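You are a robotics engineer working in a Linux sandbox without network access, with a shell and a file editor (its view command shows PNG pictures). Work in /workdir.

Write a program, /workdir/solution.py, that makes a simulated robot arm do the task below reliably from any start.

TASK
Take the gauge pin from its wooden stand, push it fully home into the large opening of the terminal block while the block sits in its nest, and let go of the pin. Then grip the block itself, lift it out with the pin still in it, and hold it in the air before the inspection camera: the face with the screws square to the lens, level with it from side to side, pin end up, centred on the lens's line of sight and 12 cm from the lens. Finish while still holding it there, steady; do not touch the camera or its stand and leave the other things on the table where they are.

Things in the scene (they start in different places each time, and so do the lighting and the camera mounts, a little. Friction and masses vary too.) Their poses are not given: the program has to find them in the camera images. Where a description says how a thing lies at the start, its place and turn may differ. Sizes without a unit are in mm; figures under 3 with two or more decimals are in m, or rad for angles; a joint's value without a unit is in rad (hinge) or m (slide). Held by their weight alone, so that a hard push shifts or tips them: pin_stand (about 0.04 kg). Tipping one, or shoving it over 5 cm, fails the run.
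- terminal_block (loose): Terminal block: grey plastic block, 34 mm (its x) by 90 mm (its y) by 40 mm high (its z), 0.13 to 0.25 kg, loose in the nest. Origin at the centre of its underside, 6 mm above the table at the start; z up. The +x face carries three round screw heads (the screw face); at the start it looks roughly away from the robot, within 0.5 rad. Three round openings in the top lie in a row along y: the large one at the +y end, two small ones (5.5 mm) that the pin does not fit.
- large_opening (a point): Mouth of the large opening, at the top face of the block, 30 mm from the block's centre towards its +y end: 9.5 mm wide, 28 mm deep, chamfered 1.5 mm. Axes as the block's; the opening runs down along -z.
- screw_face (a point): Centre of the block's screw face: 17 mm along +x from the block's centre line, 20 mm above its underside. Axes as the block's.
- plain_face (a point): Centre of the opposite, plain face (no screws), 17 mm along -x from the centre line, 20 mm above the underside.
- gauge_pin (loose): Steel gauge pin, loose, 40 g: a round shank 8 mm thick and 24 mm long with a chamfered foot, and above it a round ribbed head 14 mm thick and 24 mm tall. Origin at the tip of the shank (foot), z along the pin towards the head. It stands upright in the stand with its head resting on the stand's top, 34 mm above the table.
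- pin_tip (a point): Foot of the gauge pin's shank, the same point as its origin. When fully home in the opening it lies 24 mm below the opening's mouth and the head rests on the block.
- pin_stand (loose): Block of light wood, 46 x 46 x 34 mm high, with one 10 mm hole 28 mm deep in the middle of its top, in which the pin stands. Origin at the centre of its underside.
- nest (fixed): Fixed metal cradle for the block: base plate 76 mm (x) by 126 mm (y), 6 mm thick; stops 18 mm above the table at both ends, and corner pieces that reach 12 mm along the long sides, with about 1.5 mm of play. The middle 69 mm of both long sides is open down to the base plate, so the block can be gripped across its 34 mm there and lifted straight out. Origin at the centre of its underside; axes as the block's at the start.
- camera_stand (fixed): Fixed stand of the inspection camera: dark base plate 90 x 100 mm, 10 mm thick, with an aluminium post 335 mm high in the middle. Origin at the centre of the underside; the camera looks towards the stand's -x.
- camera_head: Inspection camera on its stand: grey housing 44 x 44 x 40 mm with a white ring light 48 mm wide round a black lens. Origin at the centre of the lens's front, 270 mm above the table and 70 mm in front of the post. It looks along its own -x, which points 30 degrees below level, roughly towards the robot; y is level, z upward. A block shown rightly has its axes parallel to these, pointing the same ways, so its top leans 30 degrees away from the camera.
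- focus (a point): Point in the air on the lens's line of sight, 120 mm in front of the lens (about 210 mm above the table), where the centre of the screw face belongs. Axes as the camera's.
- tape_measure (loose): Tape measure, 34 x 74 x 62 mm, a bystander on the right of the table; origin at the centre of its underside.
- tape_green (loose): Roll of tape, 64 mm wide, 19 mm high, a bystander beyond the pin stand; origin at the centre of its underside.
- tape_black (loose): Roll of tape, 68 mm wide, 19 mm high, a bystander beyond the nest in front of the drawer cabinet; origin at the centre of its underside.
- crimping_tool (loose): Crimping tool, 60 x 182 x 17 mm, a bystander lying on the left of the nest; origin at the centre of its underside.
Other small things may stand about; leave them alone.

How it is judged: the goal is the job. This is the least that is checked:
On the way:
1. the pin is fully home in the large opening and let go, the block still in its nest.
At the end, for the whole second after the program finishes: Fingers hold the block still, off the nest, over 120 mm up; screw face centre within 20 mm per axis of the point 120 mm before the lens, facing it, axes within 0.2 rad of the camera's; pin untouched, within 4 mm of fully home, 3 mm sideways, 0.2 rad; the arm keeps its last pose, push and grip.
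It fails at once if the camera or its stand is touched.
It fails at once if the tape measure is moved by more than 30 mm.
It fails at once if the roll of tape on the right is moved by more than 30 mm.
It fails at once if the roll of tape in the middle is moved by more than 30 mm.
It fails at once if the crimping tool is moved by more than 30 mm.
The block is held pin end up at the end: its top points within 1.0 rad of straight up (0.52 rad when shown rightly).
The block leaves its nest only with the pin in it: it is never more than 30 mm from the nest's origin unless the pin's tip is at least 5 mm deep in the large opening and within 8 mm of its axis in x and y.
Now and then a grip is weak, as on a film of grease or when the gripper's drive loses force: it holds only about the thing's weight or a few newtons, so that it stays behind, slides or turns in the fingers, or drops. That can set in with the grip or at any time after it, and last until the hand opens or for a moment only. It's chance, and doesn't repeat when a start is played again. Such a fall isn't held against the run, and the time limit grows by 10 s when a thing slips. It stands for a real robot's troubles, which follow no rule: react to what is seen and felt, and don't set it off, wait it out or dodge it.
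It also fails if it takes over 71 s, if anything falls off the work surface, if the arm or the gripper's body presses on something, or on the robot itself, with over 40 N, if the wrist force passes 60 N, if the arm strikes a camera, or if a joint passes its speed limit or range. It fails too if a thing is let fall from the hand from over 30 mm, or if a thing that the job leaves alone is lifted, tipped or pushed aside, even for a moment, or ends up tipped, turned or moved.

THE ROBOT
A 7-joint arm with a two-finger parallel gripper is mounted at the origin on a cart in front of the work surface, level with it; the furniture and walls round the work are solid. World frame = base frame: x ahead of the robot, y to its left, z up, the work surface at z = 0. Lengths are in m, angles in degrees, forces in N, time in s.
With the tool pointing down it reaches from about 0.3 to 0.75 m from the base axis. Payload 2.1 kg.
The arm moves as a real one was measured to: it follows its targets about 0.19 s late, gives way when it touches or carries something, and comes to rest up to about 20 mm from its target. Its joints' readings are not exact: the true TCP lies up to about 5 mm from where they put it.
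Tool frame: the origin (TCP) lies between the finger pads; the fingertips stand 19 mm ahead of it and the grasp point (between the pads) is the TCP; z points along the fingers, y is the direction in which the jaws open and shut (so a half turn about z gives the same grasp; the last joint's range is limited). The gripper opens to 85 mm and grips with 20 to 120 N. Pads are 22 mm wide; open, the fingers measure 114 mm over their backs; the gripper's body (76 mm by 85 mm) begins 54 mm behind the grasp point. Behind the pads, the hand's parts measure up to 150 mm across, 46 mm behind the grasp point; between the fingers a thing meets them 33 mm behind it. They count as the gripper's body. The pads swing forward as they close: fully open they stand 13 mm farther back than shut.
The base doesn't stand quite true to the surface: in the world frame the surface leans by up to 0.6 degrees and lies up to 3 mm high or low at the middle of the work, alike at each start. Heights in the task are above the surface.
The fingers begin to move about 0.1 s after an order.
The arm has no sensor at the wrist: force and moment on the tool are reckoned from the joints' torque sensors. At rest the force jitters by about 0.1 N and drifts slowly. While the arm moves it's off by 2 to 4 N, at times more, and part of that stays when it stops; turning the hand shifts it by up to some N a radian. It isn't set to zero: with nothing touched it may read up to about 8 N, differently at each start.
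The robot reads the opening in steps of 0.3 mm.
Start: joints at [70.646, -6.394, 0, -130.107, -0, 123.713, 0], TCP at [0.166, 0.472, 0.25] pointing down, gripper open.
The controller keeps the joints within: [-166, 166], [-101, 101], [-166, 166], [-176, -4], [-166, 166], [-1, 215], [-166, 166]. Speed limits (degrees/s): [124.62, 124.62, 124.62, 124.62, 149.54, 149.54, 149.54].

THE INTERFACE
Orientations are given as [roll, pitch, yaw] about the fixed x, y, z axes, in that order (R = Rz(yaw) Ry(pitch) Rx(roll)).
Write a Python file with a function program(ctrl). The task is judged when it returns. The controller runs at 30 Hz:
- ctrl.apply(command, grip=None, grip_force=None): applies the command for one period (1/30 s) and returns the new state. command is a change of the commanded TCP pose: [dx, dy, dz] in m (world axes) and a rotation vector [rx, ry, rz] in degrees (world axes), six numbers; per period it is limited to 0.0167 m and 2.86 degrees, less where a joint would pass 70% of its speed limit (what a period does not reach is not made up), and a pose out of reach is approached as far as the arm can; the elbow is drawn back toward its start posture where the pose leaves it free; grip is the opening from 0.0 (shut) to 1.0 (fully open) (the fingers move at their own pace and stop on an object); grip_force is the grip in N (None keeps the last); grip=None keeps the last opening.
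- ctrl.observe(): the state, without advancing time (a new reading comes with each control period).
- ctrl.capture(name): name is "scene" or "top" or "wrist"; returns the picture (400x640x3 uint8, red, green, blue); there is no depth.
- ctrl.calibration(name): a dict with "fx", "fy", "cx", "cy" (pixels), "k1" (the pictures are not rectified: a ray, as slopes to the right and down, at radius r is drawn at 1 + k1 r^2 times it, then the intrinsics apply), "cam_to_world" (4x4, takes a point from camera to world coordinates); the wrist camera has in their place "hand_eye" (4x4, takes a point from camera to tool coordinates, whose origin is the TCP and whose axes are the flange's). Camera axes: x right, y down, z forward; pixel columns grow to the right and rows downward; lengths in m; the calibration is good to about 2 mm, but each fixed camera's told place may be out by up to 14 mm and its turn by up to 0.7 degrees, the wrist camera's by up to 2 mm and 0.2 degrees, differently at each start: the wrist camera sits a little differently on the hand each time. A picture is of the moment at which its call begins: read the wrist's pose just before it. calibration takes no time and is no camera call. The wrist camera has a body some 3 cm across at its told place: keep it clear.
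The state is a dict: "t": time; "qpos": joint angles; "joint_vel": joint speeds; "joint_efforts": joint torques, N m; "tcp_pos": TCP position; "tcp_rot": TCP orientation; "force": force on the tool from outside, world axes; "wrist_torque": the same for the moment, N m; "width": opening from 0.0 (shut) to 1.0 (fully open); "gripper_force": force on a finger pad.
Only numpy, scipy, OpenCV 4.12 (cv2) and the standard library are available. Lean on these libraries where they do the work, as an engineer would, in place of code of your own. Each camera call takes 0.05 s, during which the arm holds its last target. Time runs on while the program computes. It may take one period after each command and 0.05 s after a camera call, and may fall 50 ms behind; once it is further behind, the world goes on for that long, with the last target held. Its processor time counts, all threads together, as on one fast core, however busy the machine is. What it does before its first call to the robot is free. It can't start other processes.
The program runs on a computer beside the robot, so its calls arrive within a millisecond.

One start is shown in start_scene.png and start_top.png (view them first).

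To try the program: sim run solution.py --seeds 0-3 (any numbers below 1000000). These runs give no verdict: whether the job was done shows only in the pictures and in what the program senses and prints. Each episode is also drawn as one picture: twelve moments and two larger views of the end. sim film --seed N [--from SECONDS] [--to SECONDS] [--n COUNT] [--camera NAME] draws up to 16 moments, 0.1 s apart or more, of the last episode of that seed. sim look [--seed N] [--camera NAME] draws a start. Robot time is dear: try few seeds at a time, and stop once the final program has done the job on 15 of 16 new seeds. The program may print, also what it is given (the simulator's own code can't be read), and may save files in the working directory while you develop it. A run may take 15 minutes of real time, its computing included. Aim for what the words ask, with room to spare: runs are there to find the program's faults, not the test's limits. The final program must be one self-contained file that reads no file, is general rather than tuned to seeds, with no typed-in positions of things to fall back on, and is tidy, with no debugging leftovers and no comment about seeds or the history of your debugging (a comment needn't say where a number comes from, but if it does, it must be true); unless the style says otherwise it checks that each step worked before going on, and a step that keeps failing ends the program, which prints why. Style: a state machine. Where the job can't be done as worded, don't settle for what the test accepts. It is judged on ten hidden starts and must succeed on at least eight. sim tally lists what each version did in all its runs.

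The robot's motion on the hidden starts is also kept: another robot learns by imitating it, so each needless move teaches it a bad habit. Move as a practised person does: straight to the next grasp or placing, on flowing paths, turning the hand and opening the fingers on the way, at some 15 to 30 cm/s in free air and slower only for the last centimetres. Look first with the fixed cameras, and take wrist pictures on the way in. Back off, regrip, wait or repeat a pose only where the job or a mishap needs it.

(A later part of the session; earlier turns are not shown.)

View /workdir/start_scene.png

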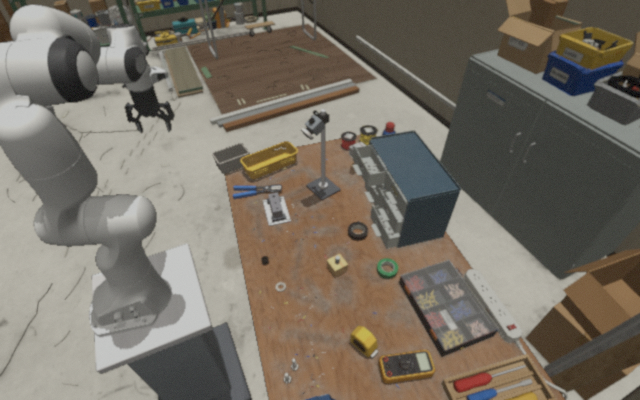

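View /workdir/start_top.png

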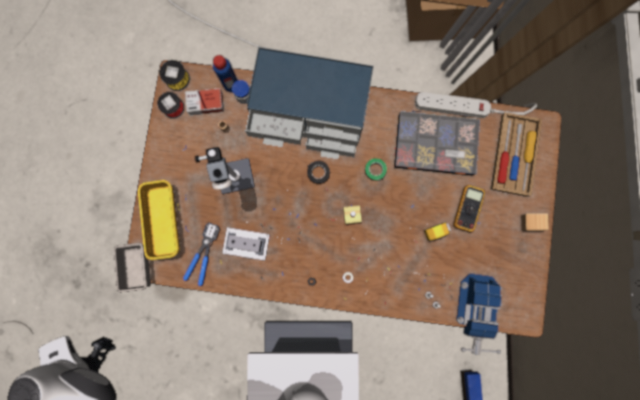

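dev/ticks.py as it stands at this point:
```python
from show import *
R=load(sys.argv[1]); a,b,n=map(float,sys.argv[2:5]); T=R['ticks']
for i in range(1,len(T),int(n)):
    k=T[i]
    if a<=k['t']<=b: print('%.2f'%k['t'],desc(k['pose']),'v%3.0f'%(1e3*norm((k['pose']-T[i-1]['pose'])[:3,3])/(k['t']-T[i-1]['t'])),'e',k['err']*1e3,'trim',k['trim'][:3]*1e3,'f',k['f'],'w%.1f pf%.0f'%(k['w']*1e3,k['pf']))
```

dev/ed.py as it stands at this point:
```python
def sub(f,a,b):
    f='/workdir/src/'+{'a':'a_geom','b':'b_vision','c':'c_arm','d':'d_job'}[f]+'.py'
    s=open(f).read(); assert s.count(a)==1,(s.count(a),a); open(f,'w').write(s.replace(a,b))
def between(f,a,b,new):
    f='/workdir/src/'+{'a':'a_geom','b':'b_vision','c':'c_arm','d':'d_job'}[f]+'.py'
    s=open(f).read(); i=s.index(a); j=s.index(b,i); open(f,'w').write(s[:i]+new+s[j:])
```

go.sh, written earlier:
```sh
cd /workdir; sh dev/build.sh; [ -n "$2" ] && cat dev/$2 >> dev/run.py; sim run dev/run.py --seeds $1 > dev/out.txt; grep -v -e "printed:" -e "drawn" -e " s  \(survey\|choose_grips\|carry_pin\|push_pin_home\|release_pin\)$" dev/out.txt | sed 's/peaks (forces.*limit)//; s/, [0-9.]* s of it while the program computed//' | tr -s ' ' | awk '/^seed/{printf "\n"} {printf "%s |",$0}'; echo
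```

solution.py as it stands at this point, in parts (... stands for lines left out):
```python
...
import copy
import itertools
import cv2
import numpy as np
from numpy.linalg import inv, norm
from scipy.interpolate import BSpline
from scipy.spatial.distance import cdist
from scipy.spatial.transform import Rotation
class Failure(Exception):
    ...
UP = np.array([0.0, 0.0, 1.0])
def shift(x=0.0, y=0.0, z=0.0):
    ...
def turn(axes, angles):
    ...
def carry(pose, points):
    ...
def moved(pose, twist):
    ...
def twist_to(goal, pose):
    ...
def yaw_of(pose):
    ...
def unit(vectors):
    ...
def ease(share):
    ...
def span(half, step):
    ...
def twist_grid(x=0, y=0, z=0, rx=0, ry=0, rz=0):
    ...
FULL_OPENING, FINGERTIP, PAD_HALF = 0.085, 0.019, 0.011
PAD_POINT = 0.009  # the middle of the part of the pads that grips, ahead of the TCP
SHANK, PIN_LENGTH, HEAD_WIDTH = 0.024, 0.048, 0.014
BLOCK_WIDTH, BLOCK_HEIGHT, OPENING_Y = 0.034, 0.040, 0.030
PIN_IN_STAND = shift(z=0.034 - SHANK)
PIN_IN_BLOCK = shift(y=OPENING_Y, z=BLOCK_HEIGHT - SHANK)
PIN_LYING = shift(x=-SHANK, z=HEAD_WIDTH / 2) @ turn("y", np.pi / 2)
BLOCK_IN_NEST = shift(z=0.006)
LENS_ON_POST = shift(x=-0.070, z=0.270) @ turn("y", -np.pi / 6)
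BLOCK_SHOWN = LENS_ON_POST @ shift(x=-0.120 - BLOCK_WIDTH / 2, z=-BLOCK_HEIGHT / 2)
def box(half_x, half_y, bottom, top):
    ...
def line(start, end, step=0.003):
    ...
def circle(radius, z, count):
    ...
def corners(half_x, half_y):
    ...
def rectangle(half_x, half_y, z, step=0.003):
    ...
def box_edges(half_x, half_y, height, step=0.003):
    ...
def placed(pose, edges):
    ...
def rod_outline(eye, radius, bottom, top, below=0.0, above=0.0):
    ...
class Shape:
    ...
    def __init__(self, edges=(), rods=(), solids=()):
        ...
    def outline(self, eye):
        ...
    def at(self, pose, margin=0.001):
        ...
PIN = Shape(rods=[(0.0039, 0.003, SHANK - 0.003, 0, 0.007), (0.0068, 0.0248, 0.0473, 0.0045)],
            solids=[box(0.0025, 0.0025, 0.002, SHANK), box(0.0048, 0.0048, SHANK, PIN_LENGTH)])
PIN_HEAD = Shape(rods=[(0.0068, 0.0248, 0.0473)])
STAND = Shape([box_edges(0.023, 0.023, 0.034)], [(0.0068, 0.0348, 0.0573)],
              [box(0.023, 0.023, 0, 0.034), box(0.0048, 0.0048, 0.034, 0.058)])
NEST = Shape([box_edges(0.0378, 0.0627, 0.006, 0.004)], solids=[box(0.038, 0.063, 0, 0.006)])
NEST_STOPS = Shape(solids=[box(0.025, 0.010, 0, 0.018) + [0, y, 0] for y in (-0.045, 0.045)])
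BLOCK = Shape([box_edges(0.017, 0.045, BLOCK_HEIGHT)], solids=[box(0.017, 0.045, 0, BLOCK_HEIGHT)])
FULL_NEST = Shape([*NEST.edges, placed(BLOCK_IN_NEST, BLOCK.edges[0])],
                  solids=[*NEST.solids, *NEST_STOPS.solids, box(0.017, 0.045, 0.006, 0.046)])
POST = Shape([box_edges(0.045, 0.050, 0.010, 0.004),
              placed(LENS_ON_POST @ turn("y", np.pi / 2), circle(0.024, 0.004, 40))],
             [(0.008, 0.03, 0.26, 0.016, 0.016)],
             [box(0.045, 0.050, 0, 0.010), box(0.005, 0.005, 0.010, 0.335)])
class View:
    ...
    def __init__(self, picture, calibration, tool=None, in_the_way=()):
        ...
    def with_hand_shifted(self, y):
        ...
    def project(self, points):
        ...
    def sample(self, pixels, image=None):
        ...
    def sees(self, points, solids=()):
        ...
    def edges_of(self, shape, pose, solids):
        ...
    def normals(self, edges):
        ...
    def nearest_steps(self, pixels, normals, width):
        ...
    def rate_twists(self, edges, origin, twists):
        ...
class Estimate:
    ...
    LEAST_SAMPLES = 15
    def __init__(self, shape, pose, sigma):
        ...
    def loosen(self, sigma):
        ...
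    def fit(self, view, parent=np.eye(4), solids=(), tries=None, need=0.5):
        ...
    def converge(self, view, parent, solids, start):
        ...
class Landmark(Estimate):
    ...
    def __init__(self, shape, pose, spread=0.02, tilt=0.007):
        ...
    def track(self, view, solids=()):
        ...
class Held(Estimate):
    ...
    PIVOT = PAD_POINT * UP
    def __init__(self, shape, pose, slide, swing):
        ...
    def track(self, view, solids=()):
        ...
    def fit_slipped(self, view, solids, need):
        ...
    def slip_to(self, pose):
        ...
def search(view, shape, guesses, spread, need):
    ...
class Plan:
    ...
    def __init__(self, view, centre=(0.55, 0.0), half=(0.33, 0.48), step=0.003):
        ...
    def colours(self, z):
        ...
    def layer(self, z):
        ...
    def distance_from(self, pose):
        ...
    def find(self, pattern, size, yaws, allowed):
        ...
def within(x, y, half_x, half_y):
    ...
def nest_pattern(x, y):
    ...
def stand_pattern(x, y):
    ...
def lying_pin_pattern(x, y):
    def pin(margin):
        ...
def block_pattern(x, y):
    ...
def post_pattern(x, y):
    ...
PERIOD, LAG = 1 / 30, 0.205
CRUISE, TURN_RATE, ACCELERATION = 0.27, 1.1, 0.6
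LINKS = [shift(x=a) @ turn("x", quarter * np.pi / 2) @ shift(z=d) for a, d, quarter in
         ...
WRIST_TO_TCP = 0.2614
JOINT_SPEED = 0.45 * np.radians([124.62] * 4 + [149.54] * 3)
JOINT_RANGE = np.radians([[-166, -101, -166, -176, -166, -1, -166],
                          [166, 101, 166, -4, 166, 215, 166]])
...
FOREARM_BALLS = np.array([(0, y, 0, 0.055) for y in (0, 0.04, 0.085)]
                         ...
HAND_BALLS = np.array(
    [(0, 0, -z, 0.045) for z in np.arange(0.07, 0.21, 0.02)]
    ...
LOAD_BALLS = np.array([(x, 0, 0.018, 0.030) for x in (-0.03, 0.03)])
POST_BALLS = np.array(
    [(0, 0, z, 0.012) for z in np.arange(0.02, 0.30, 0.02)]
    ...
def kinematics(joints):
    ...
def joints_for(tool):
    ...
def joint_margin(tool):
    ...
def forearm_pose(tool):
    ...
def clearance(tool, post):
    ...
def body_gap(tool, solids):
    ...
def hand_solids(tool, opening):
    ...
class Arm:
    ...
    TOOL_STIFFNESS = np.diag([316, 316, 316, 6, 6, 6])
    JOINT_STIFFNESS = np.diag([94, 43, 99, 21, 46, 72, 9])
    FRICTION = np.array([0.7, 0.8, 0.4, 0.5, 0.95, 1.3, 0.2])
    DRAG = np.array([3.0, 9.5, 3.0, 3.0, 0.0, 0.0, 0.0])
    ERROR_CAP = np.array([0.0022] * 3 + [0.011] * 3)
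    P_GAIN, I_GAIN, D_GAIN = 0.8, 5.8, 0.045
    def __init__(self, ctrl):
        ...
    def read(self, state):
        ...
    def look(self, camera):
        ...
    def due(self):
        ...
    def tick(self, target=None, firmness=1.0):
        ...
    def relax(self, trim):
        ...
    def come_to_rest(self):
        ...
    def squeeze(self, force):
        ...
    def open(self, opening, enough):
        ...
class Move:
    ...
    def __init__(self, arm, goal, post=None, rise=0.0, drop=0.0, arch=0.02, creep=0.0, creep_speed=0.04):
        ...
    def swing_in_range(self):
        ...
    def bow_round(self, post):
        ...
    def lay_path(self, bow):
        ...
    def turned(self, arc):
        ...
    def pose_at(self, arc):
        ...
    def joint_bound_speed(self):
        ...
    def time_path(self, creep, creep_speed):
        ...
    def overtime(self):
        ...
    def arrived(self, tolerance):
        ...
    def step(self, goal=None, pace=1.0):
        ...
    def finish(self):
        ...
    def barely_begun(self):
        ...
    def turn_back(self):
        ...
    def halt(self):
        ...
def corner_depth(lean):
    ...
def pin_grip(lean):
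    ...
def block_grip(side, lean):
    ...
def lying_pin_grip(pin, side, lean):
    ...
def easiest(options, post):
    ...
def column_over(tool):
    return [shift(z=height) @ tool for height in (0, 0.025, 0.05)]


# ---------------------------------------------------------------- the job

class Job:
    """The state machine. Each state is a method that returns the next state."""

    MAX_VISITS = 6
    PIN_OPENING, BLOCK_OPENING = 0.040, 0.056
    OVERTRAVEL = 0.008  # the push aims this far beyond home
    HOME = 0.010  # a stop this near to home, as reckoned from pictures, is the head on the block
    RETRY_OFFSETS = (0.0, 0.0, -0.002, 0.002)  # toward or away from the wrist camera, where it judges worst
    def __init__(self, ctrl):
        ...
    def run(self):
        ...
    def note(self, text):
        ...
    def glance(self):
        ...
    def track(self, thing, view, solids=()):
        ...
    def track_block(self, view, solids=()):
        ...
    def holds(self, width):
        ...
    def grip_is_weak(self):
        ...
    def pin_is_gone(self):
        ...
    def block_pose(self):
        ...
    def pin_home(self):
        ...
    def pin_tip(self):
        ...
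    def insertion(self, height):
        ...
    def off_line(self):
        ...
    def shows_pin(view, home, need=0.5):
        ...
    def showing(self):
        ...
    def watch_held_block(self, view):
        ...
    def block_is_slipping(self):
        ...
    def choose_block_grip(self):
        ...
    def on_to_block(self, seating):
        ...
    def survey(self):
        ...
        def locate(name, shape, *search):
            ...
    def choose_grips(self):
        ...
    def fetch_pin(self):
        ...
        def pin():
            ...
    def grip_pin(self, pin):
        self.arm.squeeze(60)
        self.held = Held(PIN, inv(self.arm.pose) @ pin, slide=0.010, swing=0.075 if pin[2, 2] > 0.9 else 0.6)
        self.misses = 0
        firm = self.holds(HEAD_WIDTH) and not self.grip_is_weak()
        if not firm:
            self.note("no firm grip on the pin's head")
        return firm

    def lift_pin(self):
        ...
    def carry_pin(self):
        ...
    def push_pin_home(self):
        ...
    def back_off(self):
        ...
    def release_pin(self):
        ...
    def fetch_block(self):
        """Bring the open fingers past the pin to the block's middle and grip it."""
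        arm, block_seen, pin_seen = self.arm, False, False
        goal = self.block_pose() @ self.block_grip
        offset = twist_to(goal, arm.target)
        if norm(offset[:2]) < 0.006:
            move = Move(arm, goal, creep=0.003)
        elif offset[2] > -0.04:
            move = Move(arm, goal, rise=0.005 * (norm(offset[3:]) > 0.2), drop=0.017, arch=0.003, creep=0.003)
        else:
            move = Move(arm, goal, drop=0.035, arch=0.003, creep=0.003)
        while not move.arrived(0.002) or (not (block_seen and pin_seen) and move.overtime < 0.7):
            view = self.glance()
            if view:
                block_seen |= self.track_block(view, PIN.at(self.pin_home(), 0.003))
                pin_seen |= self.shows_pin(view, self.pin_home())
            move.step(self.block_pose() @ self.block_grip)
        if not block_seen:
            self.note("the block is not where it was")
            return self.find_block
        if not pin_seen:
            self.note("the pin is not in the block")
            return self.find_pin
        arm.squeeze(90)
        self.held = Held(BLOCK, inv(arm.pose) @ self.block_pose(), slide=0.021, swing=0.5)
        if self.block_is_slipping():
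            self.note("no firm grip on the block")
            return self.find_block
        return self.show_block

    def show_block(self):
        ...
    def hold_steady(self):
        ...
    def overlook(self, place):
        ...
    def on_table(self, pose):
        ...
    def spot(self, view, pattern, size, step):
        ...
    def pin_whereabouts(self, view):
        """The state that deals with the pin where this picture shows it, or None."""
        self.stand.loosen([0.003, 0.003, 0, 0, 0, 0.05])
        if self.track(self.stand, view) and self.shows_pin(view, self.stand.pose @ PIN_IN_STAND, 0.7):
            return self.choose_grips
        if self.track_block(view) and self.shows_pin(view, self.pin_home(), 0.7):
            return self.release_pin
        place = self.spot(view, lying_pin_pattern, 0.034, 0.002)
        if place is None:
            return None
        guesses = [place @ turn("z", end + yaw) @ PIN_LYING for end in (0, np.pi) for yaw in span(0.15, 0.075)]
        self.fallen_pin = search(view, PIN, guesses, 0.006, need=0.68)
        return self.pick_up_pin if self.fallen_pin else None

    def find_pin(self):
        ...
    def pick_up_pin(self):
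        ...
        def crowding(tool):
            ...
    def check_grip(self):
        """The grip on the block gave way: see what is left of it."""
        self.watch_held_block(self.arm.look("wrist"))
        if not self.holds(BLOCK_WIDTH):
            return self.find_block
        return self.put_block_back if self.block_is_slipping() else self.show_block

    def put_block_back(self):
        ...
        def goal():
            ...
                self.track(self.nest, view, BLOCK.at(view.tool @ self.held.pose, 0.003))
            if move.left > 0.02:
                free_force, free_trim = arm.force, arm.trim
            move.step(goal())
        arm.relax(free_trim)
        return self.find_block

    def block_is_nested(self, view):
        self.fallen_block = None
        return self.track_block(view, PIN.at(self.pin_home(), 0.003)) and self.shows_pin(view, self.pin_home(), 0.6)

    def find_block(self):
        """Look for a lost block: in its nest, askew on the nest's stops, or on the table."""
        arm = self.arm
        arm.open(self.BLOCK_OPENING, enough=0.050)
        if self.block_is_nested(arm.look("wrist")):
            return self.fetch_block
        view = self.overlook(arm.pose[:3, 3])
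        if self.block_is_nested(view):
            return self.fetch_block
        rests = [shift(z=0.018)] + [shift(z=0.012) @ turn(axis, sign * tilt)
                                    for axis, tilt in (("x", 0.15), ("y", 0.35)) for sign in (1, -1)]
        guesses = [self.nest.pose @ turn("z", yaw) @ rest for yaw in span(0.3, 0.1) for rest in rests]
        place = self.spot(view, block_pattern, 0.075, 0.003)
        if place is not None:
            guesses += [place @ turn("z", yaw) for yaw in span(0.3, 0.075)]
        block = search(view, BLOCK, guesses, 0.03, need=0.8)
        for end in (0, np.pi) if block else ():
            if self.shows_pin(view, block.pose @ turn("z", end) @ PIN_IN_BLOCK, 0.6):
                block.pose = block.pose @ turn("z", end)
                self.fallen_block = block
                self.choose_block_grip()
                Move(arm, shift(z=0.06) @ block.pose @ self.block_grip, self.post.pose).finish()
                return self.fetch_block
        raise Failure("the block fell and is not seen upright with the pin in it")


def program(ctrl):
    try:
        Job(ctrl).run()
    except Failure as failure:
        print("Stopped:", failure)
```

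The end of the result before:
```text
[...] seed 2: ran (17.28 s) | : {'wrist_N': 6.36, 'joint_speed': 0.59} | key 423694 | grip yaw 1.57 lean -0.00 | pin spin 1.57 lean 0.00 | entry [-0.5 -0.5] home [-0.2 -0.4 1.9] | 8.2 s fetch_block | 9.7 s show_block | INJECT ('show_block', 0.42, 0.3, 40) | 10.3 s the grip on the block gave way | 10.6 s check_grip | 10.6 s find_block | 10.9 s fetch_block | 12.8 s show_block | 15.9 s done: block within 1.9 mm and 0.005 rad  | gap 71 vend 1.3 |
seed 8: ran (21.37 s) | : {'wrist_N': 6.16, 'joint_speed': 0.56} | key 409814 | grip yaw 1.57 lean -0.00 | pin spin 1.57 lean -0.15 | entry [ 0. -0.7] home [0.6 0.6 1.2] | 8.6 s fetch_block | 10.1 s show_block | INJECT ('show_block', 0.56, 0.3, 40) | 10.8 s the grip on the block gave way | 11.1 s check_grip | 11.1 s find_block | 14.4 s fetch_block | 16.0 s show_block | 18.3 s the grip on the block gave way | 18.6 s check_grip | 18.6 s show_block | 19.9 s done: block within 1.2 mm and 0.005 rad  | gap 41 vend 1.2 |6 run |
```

```bash
cd /workdir/dev && python3 show.py 411121 2>/dev/null| awk '$2>14.5 && $2<23.5' | grep -v "BLOCK  0.[0-4]" | head -70; python3 ticks.py 411121 20.5 22.6 6; python3 show.py 440414 | awk '$2>11' | grep -v POST; python3 show.py 409814 | awk '$2>15.9' | grep -v POST; cd ..; sim film --seed 5 --from 15 --to 23 --n 9 --camera wrist; sim film --seed 0 --from 11.3 --to 17 --n 9 --camera wrist
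```

```text
40 14.62 PIN    0.68 ok T [ 441.3  -66.6    3.8 -165.6   84.7   64.9] [0.3 0.3 0.7]
41 14.93 PIN    0.66 ok T [ 441.3  -66.7    3.7 -164.7   84.7   65.8] [0.3 0.3 0.7]
42 15.35 PIN    0.63 -- T [-23.9   3.   44.  179.7 -50.2   0. ] [1.7 2.  1.6]
43 16.20 FULL_NEST 0.88 ok T [455.   20.9  -4.1  -0.5  -0.1 -11.4] [0.1 0.3 0.3]
43 16.20 BLOCK  0.97 ok T [ 0.1  0.1  6.   0.  -0.  -0.1] [0.1 0.2 0. ]
43 16.20 PIN_HEAD 0.70 ok T [-0.   0.3  0.  -0.   0.   0. ] [0.4 0.4 0.2]
44 16.25 FULL_NEST 0.90 ok T [454.8  21.2  -4.1  -0.6   0.  -11.4] [0.1 0.2 0.2]
44 16.25 BLOCK  0.96 ok T [ 0.1  0.1  6.   0.  -0.  -0.2] [0.1 0.2 0. ]
44 16.25 PIN_HEAD 0.75 ok T [ 0.1  0.5  0.  -0.   0.  -0. ] [0.3 0.4 0.2]
45 16.50 FULL_NEST 0.91 ok T [454.8  21.4  -4.   -0.6   0.1 -11.4] [0.1 0.2 0.2]
45 16.50 BLOCK  0.99 ok T [ 0.1  0.1  6.  -0.  -0.  -0.1] [0.1 0.2 0. ]
45 16.50 PIN_HEAD 0.83 ok T [-0.1  0.6  0.  -0.  -0.   0. ] [0.3 0.4 0.2]
46 16.82 FULL_NEST 0.85 ok T [455.   21.   -4.   -0.6   0.1 -11.4] [0.1 0.2 0.3]
46 16.82 BLOCK  0.92 ok T [ 0.1  0.1  6.   0.  -0.  -0.2] [0.1 0.2 0. ]
46 16.82 PIN_HEAD 0.80 ok T [-0.1  0.6  0.  -0.  -0.   0. ] [0.3 0.4 0.2]
47 17.13 FULL_NEST 0.89 ok T [455.6  19.8  -3.6  -0.6   0.1 -11.3] [0.1 0.2 0.3]
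47 17.13 BLOCK  0.96 ok T [-0.   0.3  6.  -0.  -0.   0.1] [0.1 0.1 0. ]
47 17.13 PIN_HEAD 0.54 ok T [ 0.1  0.8  0.  -0.   0.   0. ] [0.3 0.3 0.2]
48 17.45 FULL_NEST 0.86 ok T [456.2  19.6  -3.8  -0.6   0.1 -11.3] [0.1 0.2 0.3]
48 17.45 BLOCK  0.92 ok T [-0.   0.1  6.   0.  -0.   0.1] [0.1 0.1 0. ]
48 17.45 PIN_HEAD 0.39 -- T [0. 0. 0. 0. 0. 0.] [1.  1.  0.2]
49 17.77 FULL_NEST 0.90 ok T [456.7  19.5  -3.8  -0.5   0.  -11.2] [0.1 0.1 0.3]
49 17.77 BLOCK  0.93 ok T [-0.1 -0.   6.   0.  -0.   0.1] [0.1 0.1 0. ]
49 17.77 PIN_HEAD 0.26 -- T [0. 0. 0. 0. 0. 0.] [1.  1.  0.2]
50 18.08 FULL_NEST 0.92 ok T [457.4  19.1  -3.3  -0.5  -0.  -11.2] [0.1 0.1 0.3]
50 18.08 BLOCK  0.92 ok T [-0.1 -0.2  6.   0.   0.   0. ] [0.1 0.1 0. ]
50 18.08 PIN_HEAD 0.28 -- T [0. 0. 0. 0. 0. 0.] [1.  1.  0.2]
51 18.40 FULL_NEST 0.92 ok T [457.8  19.3  -3.2  -0.4  -0.1 -11.2] [0.1 0.1 0.3]
51 18.40 BLOCK  0.86 ok T [-0.  -0.2  6.   0.  -0.  -0.2] [0.1 0.2 0. ]
51 18.40 PIN_HEAD 0.34 -- T [0. 0. 0. 0. 0. 0.] [1.  1.  0.2]
52 18.72 FULL_NEST 0.53 ok T [458.2  19.6  -3.3  -0.4  -0.1 -11.2] [0.1 0.1 0.4]
52 18.72 PIN_HEAD 0.20 -- T [0. 0. 0. 0. 0. 0.] [1.  1.  0.2]
53 19.03 FULL_NEST 0.63 ok T [458.5  20.1  -3.2  -0.4  -0.1 -11.3] [0.1 0.1 0.4]
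53 19.03 PIN_HEAD 0.26 -- T [0. 0. 0. 0. 0. 0.] [1.  1.  0.2]
54 19.35 FULL_NEST 0.70 ok T [458.9  20.9  -3.2  -0.4  -0.1 -11.2] [0.1 0.2 0.5]
55 19.67 FULL_NEST 0.57 ok T [459.8  20.9  -3.1  -0.4  -0.  -11.2] [0.2 0.2 0.5]
56 19.98 FULL_NEST 0.51 ok T [460.2  20.6  -2.3  -0.4  -0.  -11.2] [0.1 0.1 0.4]
56 19.98 PIN_HEAD 0.47 -- T [0. 0. 0. 0. 0. 0.] [1.  1.  0.2]
57 20.30 FULL_NEST 0.39 -- T [460.2  20.6  -2.3  -0.4  -0.  -11.2] [1.3 1.3 1.1]
57 20.30 PIN_HEAD 0.33 -- T [0. 0. 0. 0. 0. 0.] [1.  1.  0.2]
58 20.62 FULL_NEST 0.54 ok T [460.2  20.5  -2.   -0.4  -0.1 -11.1] [0.1 0.1 0.4]
58 20.62 PIN_HEAD 0.30 -- T [0. 0. 0. 0. 0. 0.] [1.  1.  0.2]
59 20.93 FULL_NEST 0.51 ok T [460.3  20.9  -2.2  -0.4  -0.1 -11.1] [0.1 0.1 0.4]
59 20.93 PIN_HEAD 0.29 -- T [0. 0. 0. 0. 0. 0.] [1.  1.  0.2]
60 21.25 FULL_NEST 0.50 ok T [460.1  21.1  -2.   -0.3  -0.1 -11.1] [0.1 0.1 0.3]
60 21.25 PIN_HEAD 0.30 -- T [0. 0. 0. 0. 0. 0.] [1.  1.  0.2]
61 21.57 FULL_NEST 0.51 ok T [460.2  21.   -2.1  -0.3  -0.1 -11.1] [0.1 0.1 0.3]
61 21.57 PIN_HEAD 0.30 -- T [0. 0. 0. 0. 0. 0.] [1.  1.  0.2]
62 21.88 FULL_NEST 0.51 ok T [460.1  21.   -1.9  -0.3  -0.1 -11.1] [0.1 0.1 0.3]
62 21.88 PIN_HEAD 0.30 -- T [0. 0. 0. 0. 0. 0.] [1.  1.  0.2]
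63 22.90 FULL_NEST 0.49 ok T [460.1  21.   -1.7  -0.2  -0.1 -11.1] [0.1 0.1 0.3]
63 22.90 PIN_HEAD 0.11 -- T [0. 0. 0. 0. 0. 0.] [1.  1.  0.2]
20.73 [ 459.1   31.8   57.  -179.6   -0.3   79.9] v 71 e [  1.7  -6.7   4.2 -12.3  -4.1 -20. ] trim [ 1.5 10.3 -8. ] f [ 0.7 -5.9  0.8] w56.0 pf0
20.93 [ 460.    32.    46.5 -179.7   -0.3   79.8] v 66 e [  0.9  -9.5   2.3 -14.1  -3.9 -21.4] trim [ 2.6  7.2 -6.1] f [ 0.5 -5.   0.9] w56.0 pf0
21.18 [ 460.    27.8   39.3 -179.9   -0.1   79.4] v  9 e [  1.1  -4.1   3.3  -9.7  -2.7 -14.2] trim [ 3.8  4.  -3.2] f [ 0.9 -5.4  1.1] w56.0 pf0
21.43 [461.4  26.7  39.7 180.    0.   79.3] v  3 e [ -0.6  -2.9   2.1  -6.1   0.6 -10.9] trim [ 3.6  1.1 -0.7] f [ 1.3 -4.8  0.9] w56.0 pf0
21.68 [462.6  25.1  41.5 179.7   0.2  78.9] v 16 e [-1.7 -1.3  0.8 -1.1  3.5 -5.4] trim [ 2.4 -1.2  1.2] f [ 1.2 -5.   0.2] w56.0 pf0
21.88 [463.1  24.2  42.4 179.5   0.3  78.9] v  4 e [-2.5 -0.2 -0.6  1.9  6.3 -4.3] trim [-0.1 -1.8  1. ] f [ 1.6 -4.4 -0.2] w56.0 pf0
22.13 [461.6  24.2  42.  179.7   0.3  78.6] v  4 e [-1.  -0.2 -0.   1.8  3.9  0.8] trim [-0.9 -1.9  0.8] f [ 1.7 -4.5  0.1] w52.4 pf0
22.33 [461.3  23.9  42.7 179.6   0.4  78.4] v  3 e [-0.6  0.1 -0.6  2.8  4.5  3.5] trim [-0.9 -1.9  0.8] f [ 1.9 -4.5  0.1] w22.8 pf0
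22.53 [461.4  24.2  43.1 179.6   0.4  78.3] v  2 e [-0.8 -0.2 -1.2  3.3  5.4  5.7] trim [-0.9 -1.9  0.8] f [ 1.9 -4.8  0.2] w10.2 pf62
27 11.27 BLOCK  0.94 ok   [  -3.2   -0.8   38.5 -179.9   -0.2   90. ] [0.2 0.1 0.3]
28 11.58 BLOCK  0.94 ok   [  -3.2   -0.7   38.4 -179.8   -0.1   90. ] [0.1 0.1 0.2]
29 11.93 BLOCK  0.12 --   [  -3.2   -0.7   38.4 -179.8   -0.1   90. ] [0.2 0.2 0.3]
29 11.93 BLOCK  0.32 -- T [ -3.5  -0.7  39.  179.9  -0.2  90.1] [ 5.  2. 10.]
30 11.98 BLOCK  0.18 --   [  -3.2   -0.7   38.4 -179.8   -0.1   90. ] [0.2 0.2 0.4]
30 11.98 BLOCK  0.29 -- T [ -3.5  -0.7  39.  179.9  -0.2  90.1] [ 5.  2. 10.]
30 11.98 NEST   1.00 ok T [523.7  79.    1.6   0.1  -0.2 -26.5] [0.1 0.2 0.7]
31 12.80 FULL_NEST 0.72 ok T [523.3  79.1   1.8   0.2  -0.  -26.4] [0.1 0.1 0.4]
31 12.80 BLOCK  0.73 ok T [-0.  -0.1  6.   0.   0.   0.7] [0.1 0.1 0. ]
31 12.80 PIN_HEAD 0.66 ok T [-0.4  2.8  0.  -0.  -0.   0. ] [0.2 0.2 0.2]
32 12.85 FULL_NEST 0.72 ok T [523.3  79.2   1.8   0.3   0.  -26.4] [0.1 0.1 0.4]
32 12.85 BLOCK  0.62 ok T [ 0.  -0.1  6.   0.   0.   0.5] [0.1 0.1 0. ]
32 12.85 PIN_HEAD 0.66 ok T [-0.6  2.9  0.  -0.  -0.   0. ] [0.2 0.2 0.2]
33 13.13 FULL_NEST 0.74 ok T [523.3  79.1   1.7   0.4   0.1 -26.4] [0.1 0.1 0.3]
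33 13.13 BLOCK  0.65 ok T [ 0.  -0.1  6.   0.   0.   0.4] [0.1 0.1 0. ]
33 13.13 PIN_HEAD 0.62 ok T [-0.6  3.   0.1 -0.  -0.   0. ] [0.2 0.3 0.2]
34 13.45 FULL_NEST 0.68 ok T [523.1  78.1   1.6   0.4  -0.  -26.4] [0.1 0.1 0.4]
34 13.45 BLOCK  0.47 -- T [0. 0. 6. 0. 0. 0.] [0.7 0.3 0. ]
34 13.45 PIN_HEAD 0.32 -- T [0. 0. 0. 0. 0. 0.] [1.  1.  0.2]
35 13.77 FULL_NEST 0.71 ok T [522.6  77.8   1.    0.4  -0.1 -26.3] [0.1 0.1 0.4]
35 13.77 BLOCK  0.60 -- T [0. 0. 6. 0. 0. 0.] [0.7 0.3 0. ]
35 13.77 PIN_HEAD 0.40 -- T [0. 0. 0. 0. 0. 0.] [1.  1.  0.2]
36 14.08 FULL_NEST 0.67 ok T [522.3  78.2   0.9   0.5  -0.1 -26.3] [0.1 0.1 0.3]
36 14.08 BLOCK  0.49 -- T [0. 0. 6. 0. 0. 0.] [0.7 0.3 0. ]
36 14.08 PIN_HEAD 0.31 -- T [0. 0. 0. 0. 0. 0.] [1.  1.  0.2]
37 14.73 BLOCK  0.53 -- T [ -3.1  -0.2  39.3 179.9  -0.1  90. ] [0.7 2.  0.5]
38 15.05 BLOCK  0.61 -- T [ -3.1  -0.2  39.3 179.9  -0.1  90. ] [0.7 2.  0.6]
39 15.37 BLOCK  0.40 -- T [ -3.1  -0.2  39.3 179.9  -0.1  90. ] [0.7 2.  0.6]
40 15.68 BLOCK  0.38 -- T [ -3.1  -0.2  39.3 179.9  -0.1  90. ] [0.7 2.  0.6]
40 15.68 BLOCK  0.47 -- T [ -3.1  -0.2  39.3 179.9  -0.1  90. ] [ 5.1  2.  10. ]
41 16.00 BLOCK  0.41 -- T [ -3.1  -0.2  39.3 179.9  -0.1  90. ] [0.7 2.  0.7]
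41 16.00 BLOCK  0.51 -- T [ -3.1  -0.2  39.3 179.9  -0.1  90. ] [ 5.1  2.  10. ]
42 16.32 BLOCK  0.44 -- T [ -3.1  -0.2  39.3 179.9  -0.1  90. ] [0.7 2.  0.7]
42 16.32 BLOCK  0.63 -- T [ -3.1  -0.2  39.3 179.9  -0.1  90. ] [ 5.1  2.  10. ]
43 16.62 BLOCK  0.42 -- T [ -3.1  -0.2  39.3 179.9  -0.1  90. ] [0.7 2.  0.7]
43 16.62 BLOCK  0.48 -- T [ -3.1  -0.2  39.3 179.9  -0.1  90. ] [ 5.1  2.  10. ]
44 16.93 BLOCK  0.42 -- T [ -3.1  -0.2  39.3 179.9  -0.1  90. ] [0.8 2.  0.8]
44 16.93 BLOCK  0.47 -- T [ -3.1  -0.2  39.3 179.9  -0.1  90. ] [ 5.1  2.  10. ]
45 17.25 BLOCK  0.41 -- T [ -3.1  -0.2  39.3 179.9  -0.1  90. ] [0.8 2.  0.8]
45 17.25 BLOCK  0.46 -- T [ -3.1  -0.2  39.3 179.9  -0.1  90. ] [ 5.1  2.  10. ]
45 17.25 PIN_HEAD 0.20 -- T [0. 0. 0. 0. 0. 0.] [1.  1.  0.2]
46 17.47 BLOCK  0.41 -- T [ -3.1  -0.2  39.3 179.9  -0.1  90. ] [0.8 2.  0.8]
46 17.47 BLOCK  0.46 -- T [ -3.1  -0.2  39.3 179.9  -0.1  90. ] [ 5.1  2.  10. ]
46 17.47 PIN_HEAD 0.19 -- T [0. 0. 0. 0. 0. 0.] [1.  1.  0.2]
35 15.98 BLOCK  0.79 ok T [ -3.2   0.5  39.4 180.   -0.5  90.4] [0.2 0.1 0.3]
36 16.30 BLOCK  0.96 ok   [ -3.3   0.4  39.4 179.9  -0.5  90.4] [0.2 0.1 0.3]
37 16.62 BLOCK  0.93 ok   [ -3.3   0.3  39.4 179.9  -0.6  90.4] [0.1 0.1 0.2]
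38 16.93 BLOCK  0.91 ok   [ -3.3   0.2  39.4 180.   -0.7  90.4] [0.1 0.1 0.2]
39 17.25 BLOCK  0.96 ok   [ -3.4   0.2  39.3 180.   -0.8  90.3] [0.1 0.1 0.2]
40 17.57 BLOCK  0.95 ok   [ -3.4   0.2  39.2 180.   -0.8  90.3] [0.1 0.1 0.2]
41 17.88 BLOCK  0.95 ok   [ -3.4   0.1  39.2 180.   -0.9  90.3] [0.1 0.1 0.2]
42 18.20 BLOCK  0.95 ok   [ -3.4   0.2  39.2 180.   -0.9  90.2] [0.1 0.1 0.2]
43 18.55 BLOCK  0.49 --   [ -3.4   0.2  39.2 180.   -0.9  90.2] [0.2 0.1 0.3]
43 18.55 BLOCK  0.97 ok T [ -3.9   0.4  43.6 179.2  -0.4  89.9] [0.2 0.1 0.4]
44 18.60 BLOCK  0.97 ok   [ -3.9   0.4  43.6 179.2  -0.4  89.9] [0.1 0.1 0.3]
45 18.85 BLOCK  0.96 ok   [ -3.9   0.4  43.6 179.2  -0.4  89.9] [0.1 0.1 0.2]
46 19.53 BLOCK  0.94 ok   [ -3.9   0.4  43.6 179.2  -0.4  89.9] [0.1 0.1 0.2]
46 19.53 PIN_HEAD 0.76 ok T [-0.7  1.8  0.1 -0.  -0.  -0. ] [0.2 0.3 0.2]
47 19.95 BLOCK  0.94 ok   [ -3.9   0.4  43.6 179.2  -0.3  89.9] [0.1 0.1 0.2]
47 19.95 PIN_HEAD 0.72 ok T [-0.6  1.9  0.1 -0.  -0.  -0. ] [0.2 0.3 0.2]
picture: /workdir/pics/part_6_5.png
picture: /workdir/pics/part_7_0.png
```

View /workdir/pics/part_6_5.png

View /workdir/pics/part_7_0.png

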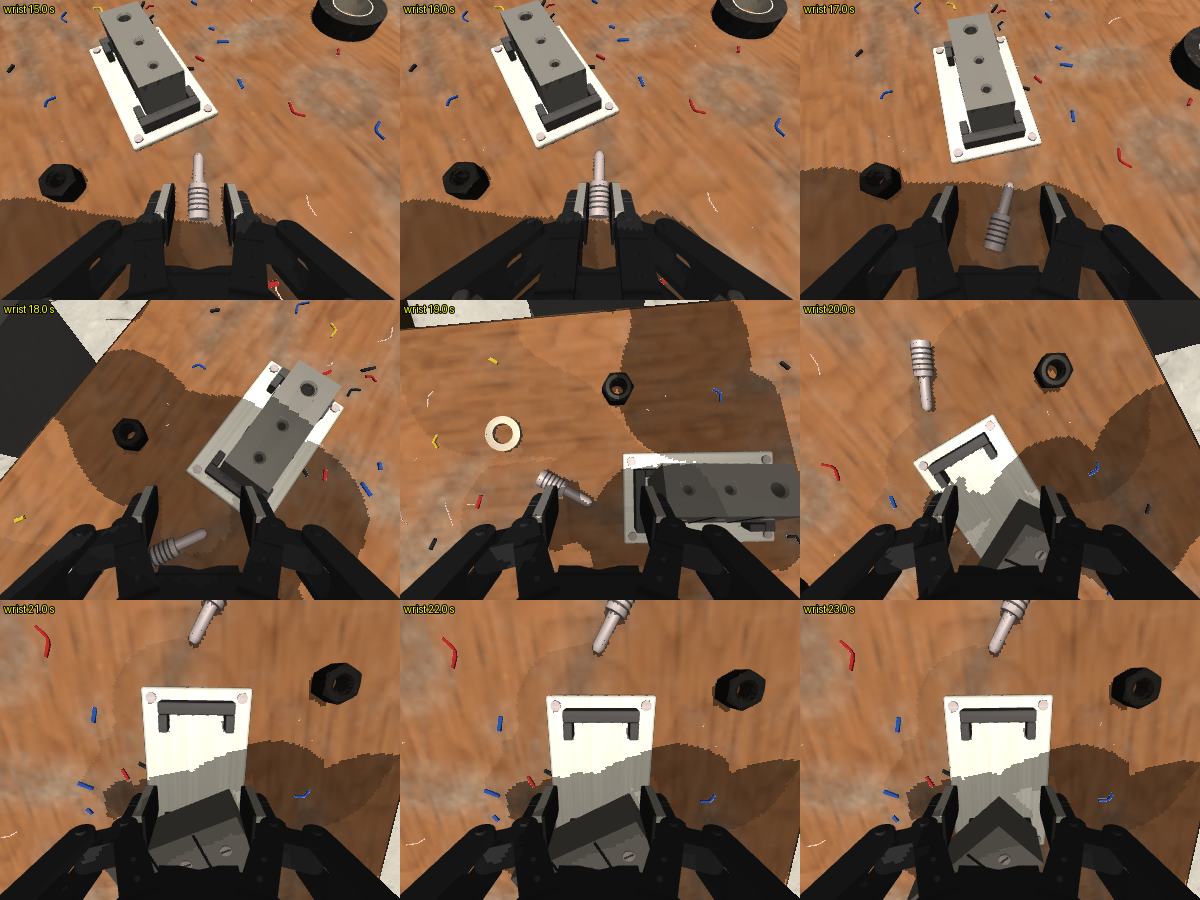

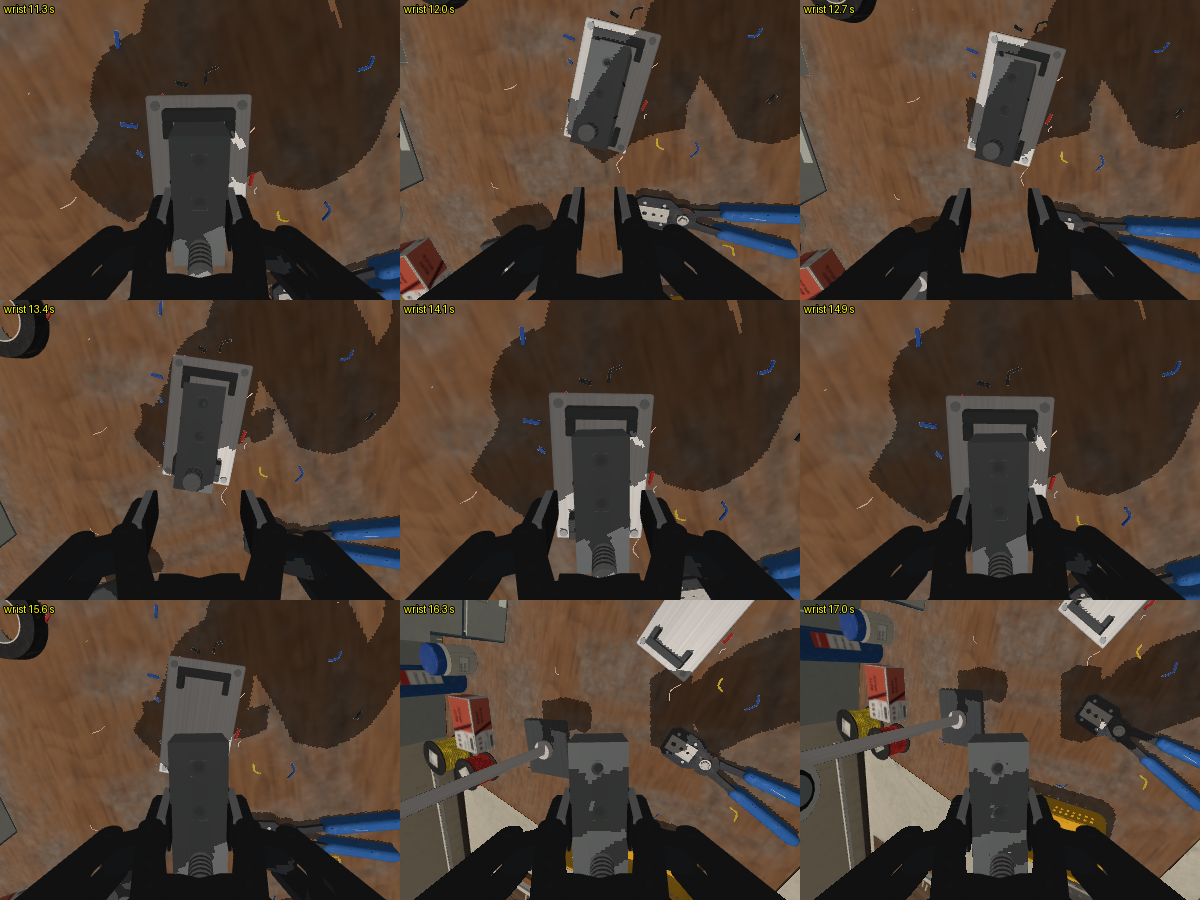

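```bash
cd /workdir/dev && python3 - <<'E'
from ed import *
sub('d','''        self.stand.loosen([0.003, 0.003, 0, 0, 0, 0.05])
        if self.track(self.stand, view) and self.shows_pin(view, self.stand.pose @ PIN_IN_STAND, 0.7):
            return self.choose_grips
        if self.track_block(view) and self.shows_pin(view, self.pin_home(), 0.7):
            return self.release_pin
''','''        def stands_at(home):
            whole_head_in_sight = view.sees(carry(home, np.outer([SHANK, PIN_LENGTH], UP))).all()
            return whole_head_in_sight and self.shows_pin(view, home, 0.7)

        self.stand.loosen([0.003, 0.003, 0, 0, 0, 0.05])
        if self.track(self.stand, view) and stands_at(self.stand.pose @ PIN_IN_STAND):
            return self.choose_grips
        if self.track_block(view) and stands_at(self.pin_home()):
            return self.release_pin
''')
sub('d','''        elif offset[2] > -0.04:
''','''        elif offset[2] > -0.04 and norm(offset[:2]) < 0.05:
''')
sub('d','''            move = Move(arm, goal, drop=0.035, arch=0.003, creep=0.003)
''','''            move = Move(arm, goal, self.post.pose, rise=max(offset[2] + 0.06, 0), drop=0.04, arch=0.003, creep=0.003)
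''')
sub('d','''        self.watch_held_block(self.arm.look("wrist"))
        if not self.holds(BLOCK_WIDTH):
            return self.find_block
''','''        self.arm.squeeze(self.BLOCK_FORCE)
        if not self.holds(BLOCK_WIDTH):
            return self.find_block
        self.watch_held_block(self.arm.look("wrist"))
''')
sub('d','arm.squeeze(90)','arm.squeeze(self.BLOCK_FORCE)')
sub('d','arm.squeeze(60)','arm.squeeze(self.PIN_FORCE)')
sub('d','''    PIN_OPENING, BLOCK_OPENING = 0.040, 0.056
''','''    PIN_OPENING, BLOCK_OPENING = 0.040, 0.056
    PIN_FORCE, BLOCK_FORCE = 60, 90
''')
between('d','    def block_is_nested','def program','''    def block_is_nested(self, view):
        self.fallen_block = None
        return self.track_block(view, PIN.at(self.pin_home(), 0.003)) and self.shows_pin(view, self.pin_home(), 0.6)

    def find_block(self):
        """Look for a lost block: between the fingers, in or on its nest, or on the table."""
        arm = self.arm
        arm.open(self.BLOCK_OPENING, enough=0.050)
        at_nest = norm((self.nest.pose @ BLOCK_IN_NEST @ self.block_grip - arm.pose)[:3, 3]) < 0.025
        if at_nest and self.block_is_nested(arm.look("wrist")):
            return self.fetch_block
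        view = self.overlook(arm.pose[:3, 3])
        rests = [BLOCK_IN_NEST, shift(z=0.018)]
        rests += [shift(z=0.012) @ turn(axis, sign * tilt) for axis, tilt in (("x", 0.15), ("y", 0.35))
                  for sign in (1, -1)]
        guesses = [self.nest.pose @ turn("z", yaw) @ rest for yaw in span(0.3, 0.1) for rest in rests]
        place = self.spot(view, block_pattern, 0.075, 0.003)
        if place is not None:
            guesses += [place @ turn("z", yaw) for yaw in span(0.3, 0.075)]
        block = search(view, BLOCK, guesses, 0.03, need=0.8)
        for end in (0, np.pi) if block else ():
            if self.shows_pin(view, block.pose @ turn("z", end) @ PIN_IN_BLOCK, 0.6):
                block.pose = block.pose @ turn("z", end)
                self.fallen_block = block
                self.choose_block_grip()
                return self.fetch_block
        if self.block_is_nested(view):
            return self.fetch_block
        raise Failure("the block fell and is not seen upright with the pin in it")


''')
E
sh go.sh 5,0,8,2,105 inj.py
```

```text

seed 5: ran (37.11 s) | : {'wrist_N': 13.4, 'joint_speed': 0.72} | key 411121 | grip yaw 1.57 lean -0.00 | pin spin 1.57 lean 0.00 | INJECT ('carry_pin', 0.3, 0.3, 19) | 6.5 s the pin slipped from the fingers | 6.8 s find_pin | 7.2 s pick_up_pin | 12.6 s the pin sits askew in the fingers | 12.6 s find_pin | 15.1 s pick_up_pin | entry [ 0.3 -2.7] home [ 2.1 1.2 -0.5] | 27.5 s fetch_block | 30.6 s show_block | 35.6 s done: block within 3.2 mm and 0.010 rad  | gap 71 vend 1.3 |
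seed 0: ran (20.62 s) | : {'wrist_N': 7.31, 'joint_speed': 0.54} | key 440414 | grip yaw 1.57 lean -0.00 | pin spin 1.57 lean 0.00 | entry [0.1 0.3] home [ 0.3 -0.1 0.4] | 9.4 s fetch_block | 10.9 s show_block | INJECT ('show_block', 0.5, 0.3, 40) | 11.6 s the grip on the block gave way | 11.9 s check_grip | 12.2 s find_block | 13.5 s fetch_block | 16.4 s show_block | 19.2 s done: block within 1.6 mm and 0.002 rad  | gap 65 vend 1.3 |
seed 8: ran (20.81 s) | : {'wrist_N': 6.2, 'joint_speed': 0.57} | key 409814 | grip yaw 1.57 lean -0.00 | pin spin 1.57 lean -0.15 | entry [ 0. -0.7] home [1.1 0.4 1. ] | 8.7 s fetch_block | 10.2 s show_block | INJECT ('show_block', 0.56, 0.3, 40) | 10.9 s the grip on the block gave way | 11.2 s check_grip | 11.6 s find_block | 13.0 s fetch_block | 15.9 s show_block | 19.4 s done: block within 1.6 mm and 0.004 rad  | gap 41 vend 1.6 |
seed 2: ran (27.17 s) | : {'wrist_N': 7.5, 'joint_speed': 0.58} | key 423694 | grip yaw 1.57 lean -0.00 | pin spin 1.57 lean 0.00 | entry [ 0. -0.4] home [ 0.4 -0.2 1.8] | 8.3 s fetch_block | 9.8 s show_block | INJECT ('show_block', 0.42, 0.3, 40) | 10.3 s the grip on the block gave way | 10.6 s check_grip | 11.0 s find_block | 12.5 s fetch_block | 15.3 s show_block | 17.8 s the grip on the block gave way | 18.0 s check_grip | 18.3 s put_block_back | 21.1 s find_block | 21.4 s fetch_block | 22.6 s show_block | 25.7 s done: block within 0.9 mm and 0.004 rad  | gap 69 vend 0.1 |
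seed 105: ran (20.3 s) | : {'wrist_N': 15.02, 'joint_speed': 0.56} | key 425069 | grip yaw -1.57 lean 0.30 | pin spin 0.03 lean -0.30 | 9.3 s the pin stopped short of home | entry [ 4.6 -0. ] home [ 4.6 -0. 25.1] | 9.3 s back_off | entry [-0.4 0.3] home [1.5 0.2 1.3] | 12.4 s fetch_block | 15.4 s show_block | gap 10 vend 1.0 | Stopped: holding the pose, but the wrist camera cannot confirm the block |5 run |
```

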